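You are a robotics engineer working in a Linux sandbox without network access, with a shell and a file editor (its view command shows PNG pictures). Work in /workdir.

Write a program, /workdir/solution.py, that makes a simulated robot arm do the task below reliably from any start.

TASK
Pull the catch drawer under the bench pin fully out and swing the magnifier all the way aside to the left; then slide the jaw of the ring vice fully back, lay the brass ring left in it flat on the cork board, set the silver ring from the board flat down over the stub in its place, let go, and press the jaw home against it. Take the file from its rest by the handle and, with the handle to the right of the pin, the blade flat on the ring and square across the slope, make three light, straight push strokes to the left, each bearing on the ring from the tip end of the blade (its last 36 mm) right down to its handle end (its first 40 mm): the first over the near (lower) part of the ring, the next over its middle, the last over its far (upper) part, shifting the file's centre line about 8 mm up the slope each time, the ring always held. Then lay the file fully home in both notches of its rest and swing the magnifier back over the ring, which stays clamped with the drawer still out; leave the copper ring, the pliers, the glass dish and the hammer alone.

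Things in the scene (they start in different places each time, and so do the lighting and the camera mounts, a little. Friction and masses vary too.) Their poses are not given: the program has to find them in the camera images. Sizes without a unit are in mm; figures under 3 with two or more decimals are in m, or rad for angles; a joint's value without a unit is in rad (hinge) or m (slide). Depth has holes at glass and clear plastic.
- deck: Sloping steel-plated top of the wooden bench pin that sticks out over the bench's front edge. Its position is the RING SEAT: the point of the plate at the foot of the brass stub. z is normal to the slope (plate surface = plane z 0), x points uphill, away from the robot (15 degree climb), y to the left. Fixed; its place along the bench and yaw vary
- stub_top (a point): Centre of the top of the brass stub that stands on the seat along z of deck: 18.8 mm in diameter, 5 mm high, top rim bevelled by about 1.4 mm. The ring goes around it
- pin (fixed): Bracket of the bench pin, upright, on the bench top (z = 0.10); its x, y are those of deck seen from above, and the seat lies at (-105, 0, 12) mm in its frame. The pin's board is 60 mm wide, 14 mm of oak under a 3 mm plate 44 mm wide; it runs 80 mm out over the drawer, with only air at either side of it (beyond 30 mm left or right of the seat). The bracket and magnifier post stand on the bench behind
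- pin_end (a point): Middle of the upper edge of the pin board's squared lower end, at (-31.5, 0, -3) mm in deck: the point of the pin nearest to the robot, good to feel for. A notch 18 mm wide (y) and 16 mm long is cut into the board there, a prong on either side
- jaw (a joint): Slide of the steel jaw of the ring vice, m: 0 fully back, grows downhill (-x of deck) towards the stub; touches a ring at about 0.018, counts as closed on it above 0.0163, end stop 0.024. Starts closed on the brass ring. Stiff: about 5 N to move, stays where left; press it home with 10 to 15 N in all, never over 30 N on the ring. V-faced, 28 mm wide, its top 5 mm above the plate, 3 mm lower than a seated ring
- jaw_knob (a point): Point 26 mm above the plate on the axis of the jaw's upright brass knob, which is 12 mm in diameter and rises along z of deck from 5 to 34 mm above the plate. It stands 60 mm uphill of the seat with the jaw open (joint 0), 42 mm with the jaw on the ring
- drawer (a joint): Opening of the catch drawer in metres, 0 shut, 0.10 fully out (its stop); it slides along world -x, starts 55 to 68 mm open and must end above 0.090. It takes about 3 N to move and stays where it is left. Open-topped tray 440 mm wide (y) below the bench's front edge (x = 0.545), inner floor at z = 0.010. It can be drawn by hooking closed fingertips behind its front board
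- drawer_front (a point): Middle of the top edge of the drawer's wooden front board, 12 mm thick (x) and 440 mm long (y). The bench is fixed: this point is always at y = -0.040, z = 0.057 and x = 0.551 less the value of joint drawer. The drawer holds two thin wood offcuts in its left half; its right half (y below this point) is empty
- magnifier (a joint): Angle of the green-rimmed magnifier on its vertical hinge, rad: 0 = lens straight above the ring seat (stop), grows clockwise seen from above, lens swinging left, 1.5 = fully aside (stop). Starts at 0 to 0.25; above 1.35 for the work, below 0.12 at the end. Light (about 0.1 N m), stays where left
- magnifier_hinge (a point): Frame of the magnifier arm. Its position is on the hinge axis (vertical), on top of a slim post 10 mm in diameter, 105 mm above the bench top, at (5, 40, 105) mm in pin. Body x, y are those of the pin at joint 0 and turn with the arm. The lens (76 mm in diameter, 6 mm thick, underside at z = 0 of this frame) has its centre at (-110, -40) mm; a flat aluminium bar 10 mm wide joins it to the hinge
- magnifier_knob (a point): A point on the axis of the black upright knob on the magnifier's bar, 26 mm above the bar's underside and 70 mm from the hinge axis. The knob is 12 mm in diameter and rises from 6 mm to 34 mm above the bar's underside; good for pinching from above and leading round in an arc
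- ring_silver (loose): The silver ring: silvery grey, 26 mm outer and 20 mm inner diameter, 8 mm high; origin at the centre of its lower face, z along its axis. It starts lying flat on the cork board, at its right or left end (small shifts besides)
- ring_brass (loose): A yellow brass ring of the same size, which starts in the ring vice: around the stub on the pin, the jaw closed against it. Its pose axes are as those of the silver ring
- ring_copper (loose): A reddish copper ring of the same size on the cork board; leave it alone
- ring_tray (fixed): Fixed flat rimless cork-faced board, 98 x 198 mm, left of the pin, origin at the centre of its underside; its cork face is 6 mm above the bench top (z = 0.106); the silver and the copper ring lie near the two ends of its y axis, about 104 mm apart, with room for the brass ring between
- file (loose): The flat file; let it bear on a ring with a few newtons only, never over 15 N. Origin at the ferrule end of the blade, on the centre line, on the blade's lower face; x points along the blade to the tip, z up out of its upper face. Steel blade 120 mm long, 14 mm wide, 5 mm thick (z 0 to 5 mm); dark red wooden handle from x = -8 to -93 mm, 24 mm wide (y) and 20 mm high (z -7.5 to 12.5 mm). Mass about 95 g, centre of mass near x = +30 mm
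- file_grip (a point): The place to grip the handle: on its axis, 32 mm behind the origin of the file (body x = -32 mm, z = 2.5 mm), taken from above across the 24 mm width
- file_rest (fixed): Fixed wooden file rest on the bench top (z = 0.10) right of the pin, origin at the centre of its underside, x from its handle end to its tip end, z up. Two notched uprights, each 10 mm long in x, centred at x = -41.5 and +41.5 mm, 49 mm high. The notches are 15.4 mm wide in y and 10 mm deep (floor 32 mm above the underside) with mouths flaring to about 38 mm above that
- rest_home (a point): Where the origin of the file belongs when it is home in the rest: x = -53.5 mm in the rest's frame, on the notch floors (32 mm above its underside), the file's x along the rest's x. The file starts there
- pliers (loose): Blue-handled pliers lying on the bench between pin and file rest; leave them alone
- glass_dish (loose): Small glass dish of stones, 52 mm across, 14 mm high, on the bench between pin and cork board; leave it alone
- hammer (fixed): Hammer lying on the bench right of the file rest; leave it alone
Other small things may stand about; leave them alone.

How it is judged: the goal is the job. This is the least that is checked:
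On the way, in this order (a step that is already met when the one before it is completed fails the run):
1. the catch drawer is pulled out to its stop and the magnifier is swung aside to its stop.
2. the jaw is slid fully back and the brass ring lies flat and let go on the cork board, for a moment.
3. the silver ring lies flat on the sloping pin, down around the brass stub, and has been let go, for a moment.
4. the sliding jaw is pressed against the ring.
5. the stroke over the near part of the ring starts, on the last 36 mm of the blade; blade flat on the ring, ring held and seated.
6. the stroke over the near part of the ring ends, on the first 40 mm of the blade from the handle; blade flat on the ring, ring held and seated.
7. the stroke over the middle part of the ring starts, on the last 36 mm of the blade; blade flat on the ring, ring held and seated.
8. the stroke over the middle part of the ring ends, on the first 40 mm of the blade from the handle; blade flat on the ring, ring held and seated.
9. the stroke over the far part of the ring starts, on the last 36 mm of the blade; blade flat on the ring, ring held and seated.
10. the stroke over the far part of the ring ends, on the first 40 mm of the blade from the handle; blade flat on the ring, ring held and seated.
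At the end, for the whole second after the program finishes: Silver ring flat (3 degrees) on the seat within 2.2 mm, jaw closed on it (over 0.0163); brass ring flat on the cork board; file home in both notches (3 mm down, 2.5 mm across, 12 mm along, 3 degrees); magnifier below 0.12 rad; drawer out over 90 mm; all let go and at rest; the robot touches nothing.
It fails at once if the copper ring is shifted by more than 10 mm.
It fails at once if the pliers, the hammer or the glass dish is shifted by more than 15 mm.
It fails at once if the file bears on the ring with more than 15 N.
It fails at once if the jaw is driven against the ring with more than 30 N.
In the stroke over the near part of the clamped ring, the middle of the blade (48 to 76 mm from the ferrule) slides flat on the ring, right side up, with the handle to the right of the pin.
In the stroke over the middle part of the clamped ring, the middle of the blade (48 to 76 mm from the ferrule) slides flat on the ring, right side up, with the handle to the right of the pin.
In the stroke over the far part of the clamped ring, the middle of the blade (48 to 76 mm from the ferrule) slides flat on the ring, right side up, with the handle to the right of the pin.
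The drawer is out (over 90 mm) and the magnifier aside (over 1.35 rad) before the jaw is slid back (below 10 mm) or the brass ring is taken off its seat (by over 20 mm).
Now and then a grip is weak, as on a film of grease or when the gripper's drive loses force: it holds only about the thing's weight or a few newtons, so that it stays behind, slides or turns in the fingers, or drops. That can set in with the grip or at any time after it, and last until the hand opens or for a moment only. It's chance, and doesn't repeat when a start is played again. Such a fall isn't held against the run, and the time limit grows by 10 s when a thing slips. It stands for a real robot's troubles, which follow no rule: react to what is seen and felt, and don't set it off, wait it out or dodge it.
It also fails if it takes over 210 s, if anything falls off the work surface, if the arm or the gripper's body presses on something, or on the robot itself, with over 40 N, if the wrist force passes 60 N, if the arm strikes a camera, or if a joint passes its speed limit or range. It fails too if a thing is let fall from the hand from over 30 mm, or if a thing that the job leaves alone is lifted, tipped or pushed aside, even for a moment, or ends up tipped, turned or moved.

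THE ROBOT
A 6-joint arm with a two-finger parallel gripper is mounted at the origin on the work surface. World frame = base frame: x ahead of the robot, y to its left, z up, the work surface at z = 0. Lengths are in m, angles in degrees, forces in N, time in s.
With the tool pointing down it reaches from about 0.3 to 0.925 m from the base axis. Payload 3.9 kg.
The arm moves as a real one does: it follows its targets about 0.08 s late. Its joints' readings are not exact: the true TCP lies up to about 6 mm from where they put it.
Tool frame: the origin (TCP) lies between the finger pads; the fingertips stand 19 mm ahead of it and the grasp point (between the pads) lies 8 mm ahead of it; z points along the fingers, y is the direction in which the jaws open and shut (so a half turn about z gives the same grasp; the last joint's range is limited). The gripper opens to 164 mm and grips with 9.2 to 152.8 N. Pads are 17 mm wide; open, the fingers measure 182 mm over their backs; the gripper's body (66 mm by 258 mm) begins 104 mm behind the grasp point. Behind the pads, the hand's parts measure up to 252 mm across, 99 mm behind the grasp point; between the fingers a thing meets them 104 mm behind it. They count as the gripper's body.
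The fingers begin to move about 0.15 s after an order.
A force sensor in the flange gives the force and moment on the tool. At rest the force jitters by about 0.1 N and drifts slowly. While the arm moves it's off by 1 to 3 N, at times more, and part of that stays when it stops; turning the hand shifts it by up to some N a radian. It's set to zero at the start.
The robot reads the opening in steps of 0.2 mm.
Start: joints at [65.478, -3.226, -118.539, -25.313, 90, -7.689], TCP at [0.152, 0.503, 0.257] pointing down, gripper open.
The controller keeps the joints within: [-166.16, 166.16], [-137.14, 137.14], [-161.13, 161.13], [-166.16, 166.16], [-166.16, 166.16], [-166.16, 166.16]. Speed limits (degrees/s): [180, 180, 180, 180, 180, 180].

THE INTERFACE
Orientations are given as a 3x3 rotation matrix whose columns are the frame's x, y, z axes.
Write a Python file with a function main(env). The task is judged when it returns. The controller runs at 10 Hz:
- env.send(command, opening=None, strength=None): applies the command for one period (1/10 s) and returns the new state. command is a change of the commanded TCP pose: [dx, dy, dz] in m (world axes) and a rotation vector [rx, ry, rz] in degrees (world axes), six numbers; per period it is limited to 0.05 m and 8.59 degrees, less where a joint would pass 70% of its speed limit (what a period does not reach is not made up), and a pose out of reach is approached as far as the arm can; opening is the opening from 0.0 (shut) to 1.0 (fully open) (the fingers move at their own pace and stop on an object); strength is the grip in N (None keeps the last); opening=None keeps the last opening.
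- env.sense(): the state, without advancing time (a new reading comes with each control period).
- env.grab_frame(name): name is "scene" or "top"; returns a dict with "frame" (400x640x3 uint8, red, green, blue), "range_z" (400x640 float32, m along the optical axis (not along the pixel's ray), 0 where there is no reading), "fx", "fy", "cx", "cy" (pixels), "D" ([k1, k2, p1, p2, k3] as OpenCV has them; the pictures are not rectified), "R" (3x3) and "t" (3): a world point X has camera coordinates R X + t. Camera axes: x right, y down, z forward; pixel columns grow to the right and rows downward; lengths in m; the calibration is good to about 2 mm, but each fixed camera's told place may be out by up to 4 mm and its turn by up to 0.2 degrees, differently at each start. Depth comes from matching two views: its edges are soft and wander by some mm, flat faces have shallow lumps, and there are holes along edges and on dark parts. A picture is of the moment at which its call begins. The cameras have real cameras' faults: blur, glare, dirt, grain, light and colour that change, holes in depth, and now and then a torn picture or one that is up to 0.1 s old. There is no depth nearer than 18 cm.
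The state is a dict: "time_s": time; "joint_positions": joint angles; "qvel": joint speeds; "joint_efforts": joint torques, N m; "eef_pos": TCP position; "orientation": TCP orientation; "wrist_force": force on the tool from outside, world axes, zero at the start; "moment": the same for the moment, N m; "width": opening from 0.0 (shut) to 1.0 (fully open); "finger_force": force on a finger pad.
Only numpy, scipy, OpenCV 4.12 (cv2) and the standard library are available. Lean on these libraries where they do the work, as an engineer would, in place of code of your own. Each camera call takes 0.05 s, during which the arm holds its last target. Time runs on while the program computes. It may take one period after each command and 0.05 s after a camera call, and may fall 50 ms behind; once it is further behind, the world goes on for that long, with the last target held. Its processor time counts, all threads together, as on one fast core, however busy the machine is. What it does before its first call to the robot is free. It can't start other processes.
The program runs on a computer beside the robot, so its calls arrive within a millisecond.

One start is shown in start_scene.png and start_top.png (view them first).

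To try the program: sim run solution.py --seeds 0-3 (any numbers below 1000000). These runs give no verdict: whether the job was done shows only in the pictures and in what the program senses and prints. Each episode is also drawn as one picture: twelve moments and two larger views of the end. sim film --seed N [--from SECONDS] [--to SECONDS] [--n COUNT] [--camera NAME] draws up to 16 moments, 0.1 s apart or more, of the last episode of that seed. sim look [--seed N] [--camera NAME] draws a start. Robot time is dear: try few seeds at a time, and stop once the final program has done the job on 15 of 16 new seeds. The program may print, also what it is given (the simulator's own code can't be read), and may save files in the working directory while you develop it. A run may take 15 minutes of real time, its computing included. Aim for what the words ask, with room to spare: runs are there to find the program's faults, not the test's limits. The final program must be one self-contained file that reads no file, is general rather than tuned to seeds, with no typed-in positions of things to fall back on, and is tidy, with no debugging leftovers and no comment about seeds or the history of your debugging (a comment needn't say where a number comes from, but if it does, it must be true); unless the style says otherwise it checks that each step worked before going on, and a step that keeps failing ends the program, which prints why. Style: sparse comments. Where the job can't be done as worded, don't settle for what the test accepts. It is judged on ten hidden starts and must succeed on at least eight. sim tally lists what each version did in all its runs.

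View /workdir/start_scene.png

View /workdir/start_top.png

```bash
cd /workdir; ls -la; sim --help; sim run --help; sim film --help; sim look --help; python3 -V; nproc; python3 -c "import matplotlib; print(matplotlib.__version__)"
```

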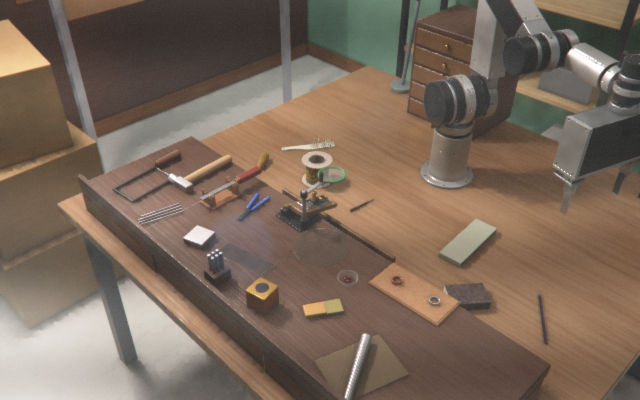

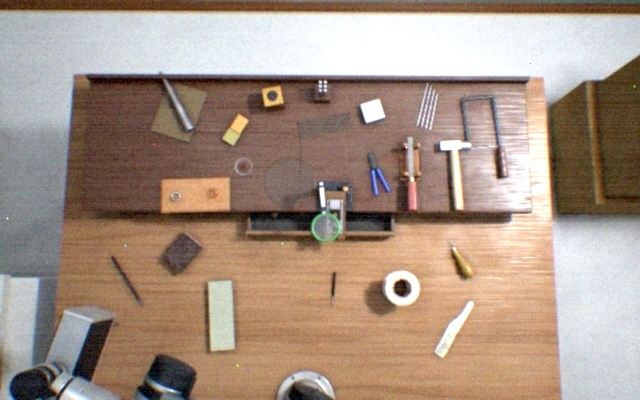

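```text
total 772
drwxr-xr-x  3 agent agent   4096 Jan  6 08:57 .
drwxr-xr-x 23 root  root    4096 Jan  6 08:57 ..
drwxr-xr-x  2 agent agent   4096 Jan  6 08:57 pics
-rw-r--r--  1 agent agent 372181 Jan  1  1970 start_scene.png
-rw-r--r--  1 agent agent 403840 Jan  1  1970 start_top.png
usage: sim [-h] {run,look,film,tally} ...

positional arguments:
  {run,look,film,tally}

options:
  -h, --help            show this help message and exit
usage: sim run [-h] [--seeds SEEDS] [--film] program

positional arguments:
  program

options:
  -h, --help     show this help message and exit
  --seeds SEEDS
  --film
usage: sim film [-h] [--seed SEED] [--from START] [--to STOP] [--n N]
                [--camera CAMERA]

options:
  -h, --help       show this help message and exit
  --seed SEED
  --from START
  --to STOP
  --n N
  --camera CAMERA
usage: sim look [-h] [--seed SEED] [--camera CAMERA]

options:
  -h, --help       show this help message and exit
  --seed SEED
  --camera CAMERA
Python 3.13.15
4
Traceback (most recent call last):
  File "<string>", line 1, in <module>
    import matplotlib; print(matplotlib.__version__)
    ^^^^^^^^^^^^^^^^^
ModuleNotFoundError: No module named 'matplotlib'
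```

```bash
cd /workdir; mkdir -p dev; cat > dev/cap.py <<'E'
import numpy as np, pickle, time, os
def main(env):
    out={'scene':[], 'top':[]}
    s=env.sense(); print(s)
    for i in range(8):
        for n in out:
            out[n].append(env.grab_frame(n))
    print(env.sense()['time_s'])
    k=0
    while os.path.exists(f'dev/cap{k}.pkl'): k+=1
    pickle.dump(out,open(f'dev/cap_{int(time.time()*1000)}.pkl','wb'))
    for n in out:
        f=out[n][0]; print(n,{k:v for k,v in f.items() if k not in('frame','range_z')}, -np.array(f['R']).T@f['t'])
E
time sim run dev/cap.py --seeds 0-3; ls -la . dev pics
```

```text
seed 0: ran (2.1 s)
  peaks (forces smoothed over 0.04 s; joint_speed as a share of its limit): {'wrist_N': 0.06, 'joint_speed': 0.0}
  printed:
    {'time_s': 0.0, 'joint_positions': array([  65.4770061 ,   -3.22218611, -118.54157581,  -25.28863425,
             90.00030149,   -7.69072783]), 'qvel': array([ 1.41393585e-02, -4.35160069e-02, -6.56321244e-03, -5.14451565e-05,
           -5.61940028e-02, -2.76336934e-03]), 'joint_efforts': array([ 8.53331676e-03, -3.14046259e+01,  3.32412171e+01, -7.82215734e+00,
           -1.14029423e-02,  4.53170748e-03]), 'eef_pos': array([0.15199747, 0.50238234, 0.25734886]), 'orientation': array([[ 2.89570806e-01,  9.57156569e-01, -2.27583977e-04],
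           [ 9.57156448e-01, -2.89570885e-01, -4.86179114e-04],
           [-5.31251226e-04, -7.70501930e-05, -9.99999856e-01]]), 'wrist_force': array([0., 0., 0.]), 'moment': array([-2.74281192e-05, -3.85922400e-04,  2.33448473e-04]), 'finger_force': 0.0, 'width': 0.9995245641838352}
    0.8
    scene {'fx': 608.2, 'fy': 608.2, 'cx': 311.5, 'cy': 208.0, 'D': array([0.0151, 0.    , 0.    , 0.    , 0.    ]), 'R': array([[-0.71246806,  0.70167129,  0.00683166],
           [ 0.44080077,  0.45511612, -0.77366918],
           [-0.54597064, -0.54820318, -0.63355294]]), 't': array([ 0.4231233 , -0.13487974,  2.02814301])} [1.46822347 0.87632692 1.17769304]
    top {'fx': 534.63, 'fy': 534.63, 'cx': 319.5, 'cy': 199.5, 'D': array([0., 0., 0., 0., 0.]), 'R': array([[-0.00588848, -0.99998211,  0.00105482],
           [-0.98656531,  0.00563725, -0.16327007],
           [ 0.16326121, -0.00200206, -0.98658085]]), 't': array([-0.03140424,  0.61007838,  1.54020601])} [ 0.35024135 -0.03175926  1.61917842]
seed 1: ran (2.1 s)
  peaks (forces smoothed over 0.04 s; joint_speed as a share of its limit): {'wrist_N': 0.06, 'joint_speed': 0.0}
  printed:
    {'time_s': 0.0, 'joint_positions': array([  65.47776316,   -3.22149229, -118.54263161,  -25.28938783,
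             90.00051535,   -7.68872535]), 'qvel': array([-0.01039486, -0.02622109, -0.00133049,  0.01323781,  0.01207708,
            0.02819318]), 'joint_efforts': array([ 1.09767259e-02, -3.14194011e+01,  3.32467938e+01, -7.82048402e+00,
            1.04812670e-03,  1.05173915e-02]), 'eef_pos': array([0.15198798, 0.50238069, 0.25733546]), 'orientation': array([[ 2.89591607e-01,  9.57150273e-01, -2.38188650e-04],
           [ 9.57150145e-01, -2.89591693e-01, -5.00448935e-04],
           [-5.47982289e-04, -8.30564901e-05, -9.99999846e-01]]), 'wrist_force': array([0., 0., 0.]), 'moment': array([0.00447306, 0.00298187, 0.0016855 ]), 'finger_force': 0.0, 'width': 0.9995245641838352}
    0.8
    scene {'fx': 608.2, 'fy': 608.2, 'cx': 311.5, 'cy': 208.0, 'D': array([0.0151, 0.    , 0.    , 0.    , 0.    ]), 'R': array([[-0.70002185,  0.71409616,  0.00600685],
           [ 0.44559209,  0.44335205, -0.77774459],
           [-0.55804758, -0.5417616 , -0.62855172]]), 't': array([ 0.41221003, -0.14626795,  2.00058173])} [1.47015166 0.85432896 1.14123389]
    top {'fx': 534.63, 'fy': 534.63, 'cx': 319.5, 'cy': 199.5, 'D': array([0., 0., 0., 0., 0.]), 'R': array([[-1.99767939e-02, -9.99792896e-01, -3.88505407e-03],
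           [-9.85339914e-01,  2.03462161e-02, -1.69385022e-01],
           [ 1.69428988e-01,  4.44329169e-04, -9.85542298e-01]]), 't': array([-0.00886215,  0.60884182,  1.56130442])} [ 0.33520888 -0.02194168  1.64182581]
seed 2: ran (2.1 s)
  peaks (forces smoothed over 0.04 s; joint_speed as a share of its limit): {'wrist_N': 0.06, 'joint_speed': 0.0}
  printed:
    {'time_s': 0.0, 'joint_positions': array([  65.47878217,   -3.22146638, -118.54214469,  -25.28870485,
             89.99969168,   -7.68811798]), 'qvel': array([-0.01481916, -0.04837208,  0.05152721,  0.02751511, -0.00511389,
           -0.02885089]), 'joint_efforts': array([ 8.57379438e-03, -3.14293332e+01,  3.32407767e+01, -7.82238196e+00,
           -1.03805425e-02, -8.09171954e-03]), 'eef_pos': array([0.15198292, 0.50238196, 0.2573372 ]), 'orientation': array([[ 2.89584729e-01,  9.57152356e-01, -2.26708517e-04],
           [ 9.57152223e-01, -2.89584810e-01, -5.09944338e-04],
           [-5.53745767e-04, -6.93224685e-05, -9.99999844e-01]]), 'wrist_force': array([0., 0., 0.]), 'moment': array([-6.86665469e-05,  6.49837901e-04,  4.90038506e-04]), 'finger_force': 0.0, 'width': 0.9995245641838352}
    0.8
    scene {'fx': 608.2, 'fy': 608.2, 'cx': 311.5, 'cy': 208.0, 'D': array([0.0151, 0.    , 0.    , 0.    , 0.    ]), 'R': array([[-0.70355951,  0.71033752, -0.02060648],
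           [ 0.45649739,  0.42953822, -0.77917075],
           [-0.54462295, -0.55759979, -0.62647292]]), 't': array([ 0.44531706, -0.14963447,  2.03178712])} [1.48817268 0.88087238 1.16544523]
    top {'fx': 534.63, 'fy': 534.63, 'cx': 319.5, 'cy': 199.5, 'D': array([0., 0., 0., 0., 0.]), 'R': array([[ 0.01476603, -0.99964699,  0.02208759],
           [-0.98598835, -0.01822803, -0.16581527],
           [ 0.16615935, -0.01932967, -0.98590945]]), 't': array([-0.04545296,  0.61272879,  1.56433938])} [ 0.34488499 -0.00402991  1.64490071]
seed 3: ran (2.15 s, 0.05 s of it while the program computed)
  peaks (forces smoothed over 0.04 s; joint_speed as a share of its limit): {'wrist_N': 0.06, 'joint_speed': 0.0}
  printed:
    {'time_s': 0.0, 'joint_positions': array([  65.47804791,   -3.2216026 , -118.54290084,  -25.28879089,
             90.00153428,   -7.68912426]), 'qvel': array([-0.02066193, -0.01474874,  0.03284855,  0.03457747, -0.03362018,
           -0.02051929]), 'joint_efforts': array([-8.56770480e-04, -3.14460202e+01,  3.32382383e+01, -7.80974087e+00,
           -5.06350614e-03, -1.59115223e-03]), 'eef_pos': array([0.15197878, 0.502379  , 0.25733159]), 'orientation': array([[ 2.89580184e-01,  9.57153723e-01, -2.59841232e-04],
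           [ 9.57153595e-01, -2.89580282e-01, -5.05071709e-04],
           [-5.58676164e-04, -1.02449211e-04, -9.99999839e-01]]), 'wrist_force': array([0., 0., 0.]), 'moment': array([-0.00352139,  0.00055155,  0.00268445]), 'finger_force': 0.0, 'width': 0.9995245641838352}
    0.8
    scene {'fx': 608.2, 'fy': 608.2, 'cx': 311.5, 'cy': 208.0, 'D': array([0.0151, 0.    , 0.    , 0.    , 0.    ]), 'R': array([[-0.70621273,  0.70797265, -0.00618912],
           [ 0.44923858,  0.44133105, -0.77679572],
           [-0.54721868, -0.55136342, -0.62972224]]), 't': array([ 0.44479669, -0.14345533,  2.02511179])} [1.48674575 0.86497996 1.16657534]
    top {'fx': 534.63, 'fy': 534.63, 'cx': 319.5, 'cy': 199.5, 'D': array([0., 0., 0., 0., 0.]), 'R': array([[ 0.02312313, -0.99972056, -0.00491068],
           [-0.98944286, -0.02218193, -0.14321586],
           [ 0.14306691,  0.00817043, -0.98967929]]), 't': array([-0.02114419,  0.58966832,  1.57817482])} [ 0.35814743 -0.02095267  1.64623296]
4 run
.:
total 776
drwxr-xr-x  4 agent agent   4096 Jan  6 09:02 .
drwxr-xr-x 23 root  root    4096 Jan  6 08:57 ..
drwxr-xr-x  2 agent agent   4096 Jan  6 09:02 dev
drwxr-xr-x  2 agent agent   4096 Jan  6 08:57 pics
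-rw-r--r--  1 agent agent 372181 Jan  1  1970 start_scene.png
-rw-r--r--  1 agent agent 403840 Jan  1  1970 start_top.png

dev:
total 112044
drwxr-xr-x 2 agent agent     4096 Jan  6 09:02 .
drwxr-xr-x 4 agent agent     4096 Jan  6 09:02 ..
-rw-r--r-- 1 agent agent      497 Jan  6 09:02 cap.py
-rw-r--r-- 1 agent agent 28678326 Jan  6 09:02 cap_1799226153899.pkl
-rw-r--r-- 1 agent agent 28678326 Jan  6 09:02 cap_1799226154034.pkl
-rw-r--r-- 1 agent agent 28678326 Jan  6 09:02 cap_1799226154060.pkl
-rw-r--r-- 1 agent agent 28678326 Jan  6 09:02 cap_1799226154754.pkl

pics:
total 8
drwxr-xr-x 2 agent agent 4096 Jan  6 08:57 .
drwxr-xr-x 4 agent agent 4096 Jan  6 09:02 ..

real	0m11.063s
user	0m0.024s
sys	0m0.004s
```

```bash
cd /workdir; sim look --seed 0; sim look --seed 0 --camera xx; ls pics; cat > dev/v.py <<'E'
import numpy as np, pickle, glob, cv2
def load():
    return [pickle.load(open(f,'rb')) for f in sorted(glob.glob('/workdir/dev/cap_*.pkl'))]
def proj(f,P):
    X=P@f['R'].T+f['t']; x=X[...,0]/X[...,2]; y=X[...,1]/X[...,2]
    d=1+f['D'][0]*(x*x+y*y)
    return (f['fx']*x*d+f['cx']).astype('f4'),(f['fy']*y*d+f['cy']).astype('f4')
def ortho(f,img,z,x0,x1,y0,y1,res):
    X,Y=np.meshgrid(np.arange(x1,x0,-res),np.arange(y1,y0,-res),indexing='ij')
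    u,v=proj(f,np.stack([X,Y,0*X+z],-1))
    return cv2.remap(img,u,v,cv2.INTER_CUBIC)
if __name__=='__main__':
    C=load()
    for n in('top','scene'):
        rows=[]
        for c in C:
            img=np.mean([f['frame'] for f in c[n]],0).astype('u1')
            rows.append(ortho(c[n][0],img,0.11,0.44,0.82,-0.52,0.48,0.0008))
        cv2.imwrite(f'dev/o_{n}.png',np.vstack(rows)[...,::-1])
E
python3 dev/v.py
```

View /workdir/dev/o_top.png

View /workdir/dev/o_scene.png

```text
picture: /workdir/pics/look_1.png
look_1.png
refused: cameras: scene, top
```

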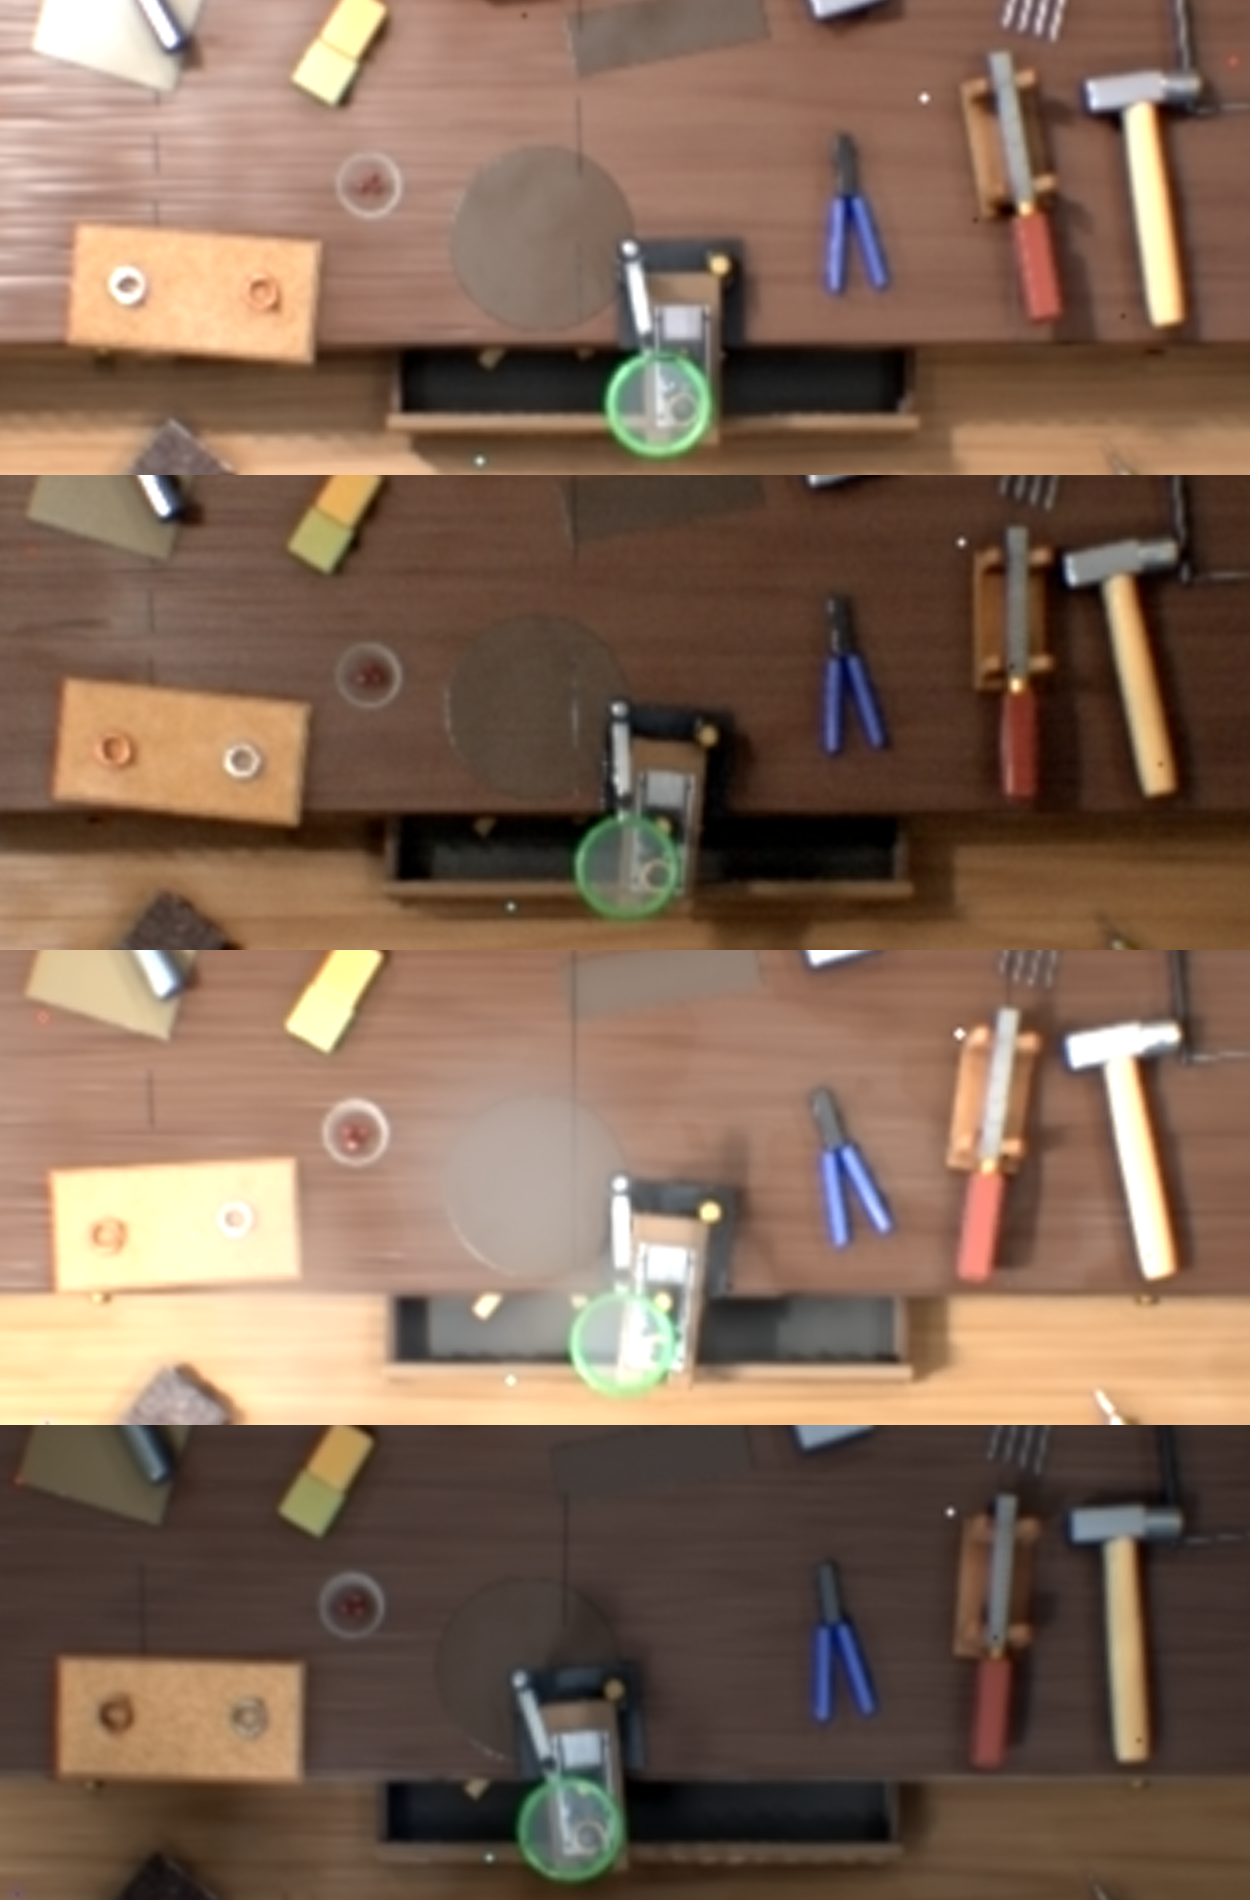

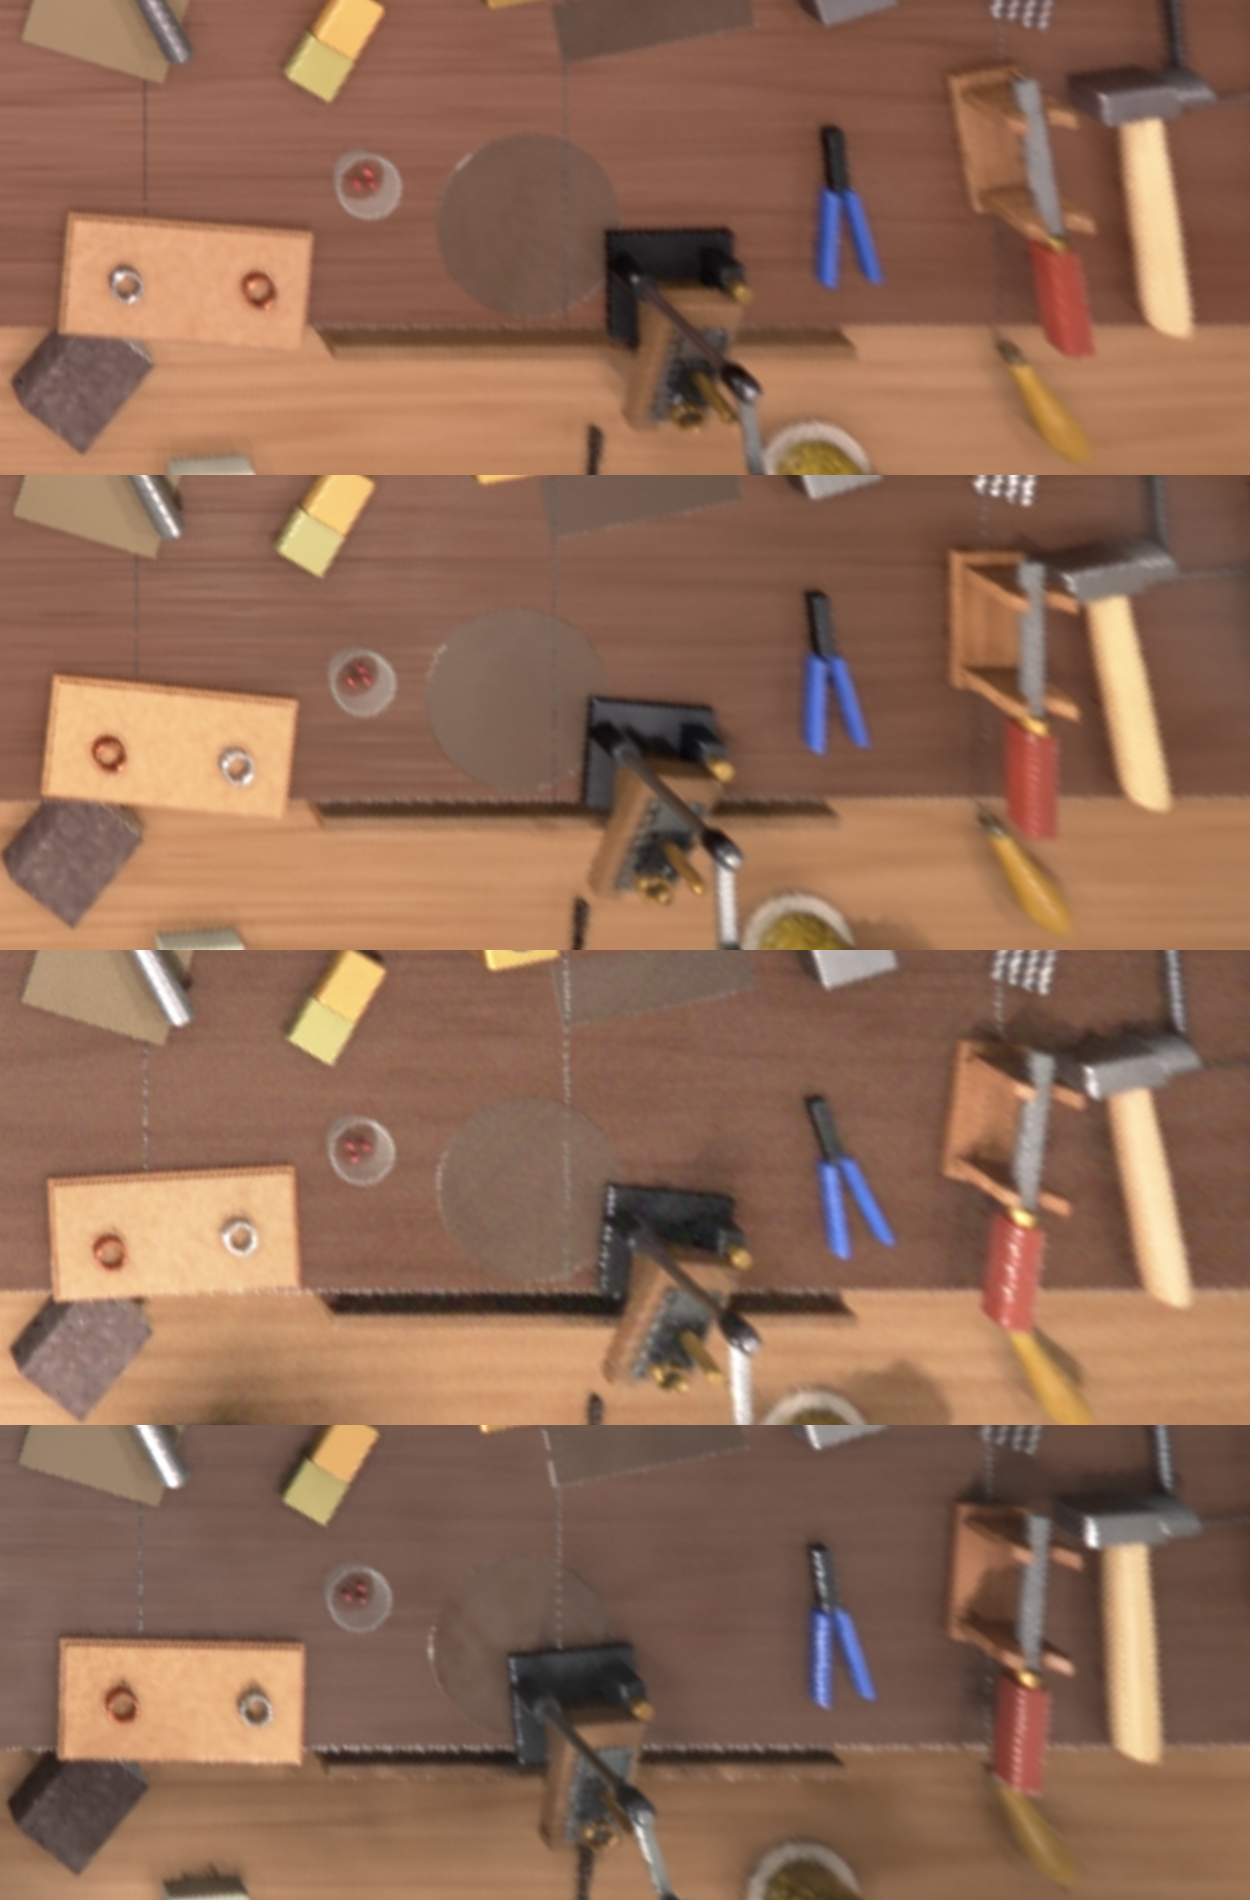

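```bash
cd /workdir; cat > dev/v2.py <<'E'
from v import *
C=load()
def cloud(f,z):
    v,u=np.mgrid[:400,:640]
    p=cv2.undistortPoints(np.stack([u,v],-1).reshape(-1,1,2).astype('f4'),np.array([[f['fx'],0,f['cx']],[0,f['fy'],f['cy']],[0,0,1]]),f['D']).reshape(400,640,2)
    X=np.dstack([p,np.ones((400,640))])*z[...,None]
    return (X-f['t'])@f['R']
rows=[];r2=[]
for c in C:
    row=[]
    for n in('top','scene'):
        f=c[n][0]
        img=np.mean([f['frame'] for f in c[n]],0).astype('u1')
        Z=np.array([f['range_z'] for f in c[n]]);Z[Z==0]=np.nan
        z=np.nanmedian(Z,0);P=cloud(f,z)
        h=np.nan_to_num(P[...,2],nan=-1)
        hc=cv2.applyColorMap(np.clip(h/0.25*255,0,255).astype('u1'),cv2.COLORMAP_TURBO)[...,::-1].copy();hc[h==-1]=0
        u,v=proj(f,np.array([0.56,-0.04,0.14]));u=int(u);v=int(v)
        for im,it in((img,cv2.INTER_CUBIC),(hc,cv2.INTER_NEAREST)):
            row.append(cv2.resize(im[v-40:v+40,u-40:u+40],None,fx=6,fy=6,interpolation=it))
        m=(P[...,0]>.6)&(P[...,0]<.8)&(abs(P[...,1])<.4)&(abs(h-.1)<.015)
        print(n,np.median(h[m]),np.std(h[m]),np.nanmedian(np.nanstd(Z,0)[m]))
    rows.append(np.hstack(row))
cv2.imwrite('o.png',np.vstack(rows)[...,::-1])
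E
cd dev; python3 v2.py 2>/dev/null
```

View /workdir/dev/o.png

View /workdir/pics/look_1.png

```text
top 0.09916040607181054 0.003429701270034106 0.0037732162
scene 0.10083092401675445 0.0032823223719935105 0.0035918835
top 0.09877213285413908 0.0033698061042480073 0.0037738383
scene 0.09626604526913206 0.0035365162915050896 0.0036231403
top 0.0965793506313051 0.0036158562531004097 0.0036573699
scene 0.10105518088910641 0.0034665455245454454 0.003568499
top 0.09725539200521104 0.003551551184352154 0.003800162
scene 0.0971135809796991 0.003472418264375466 0.0034807427
```

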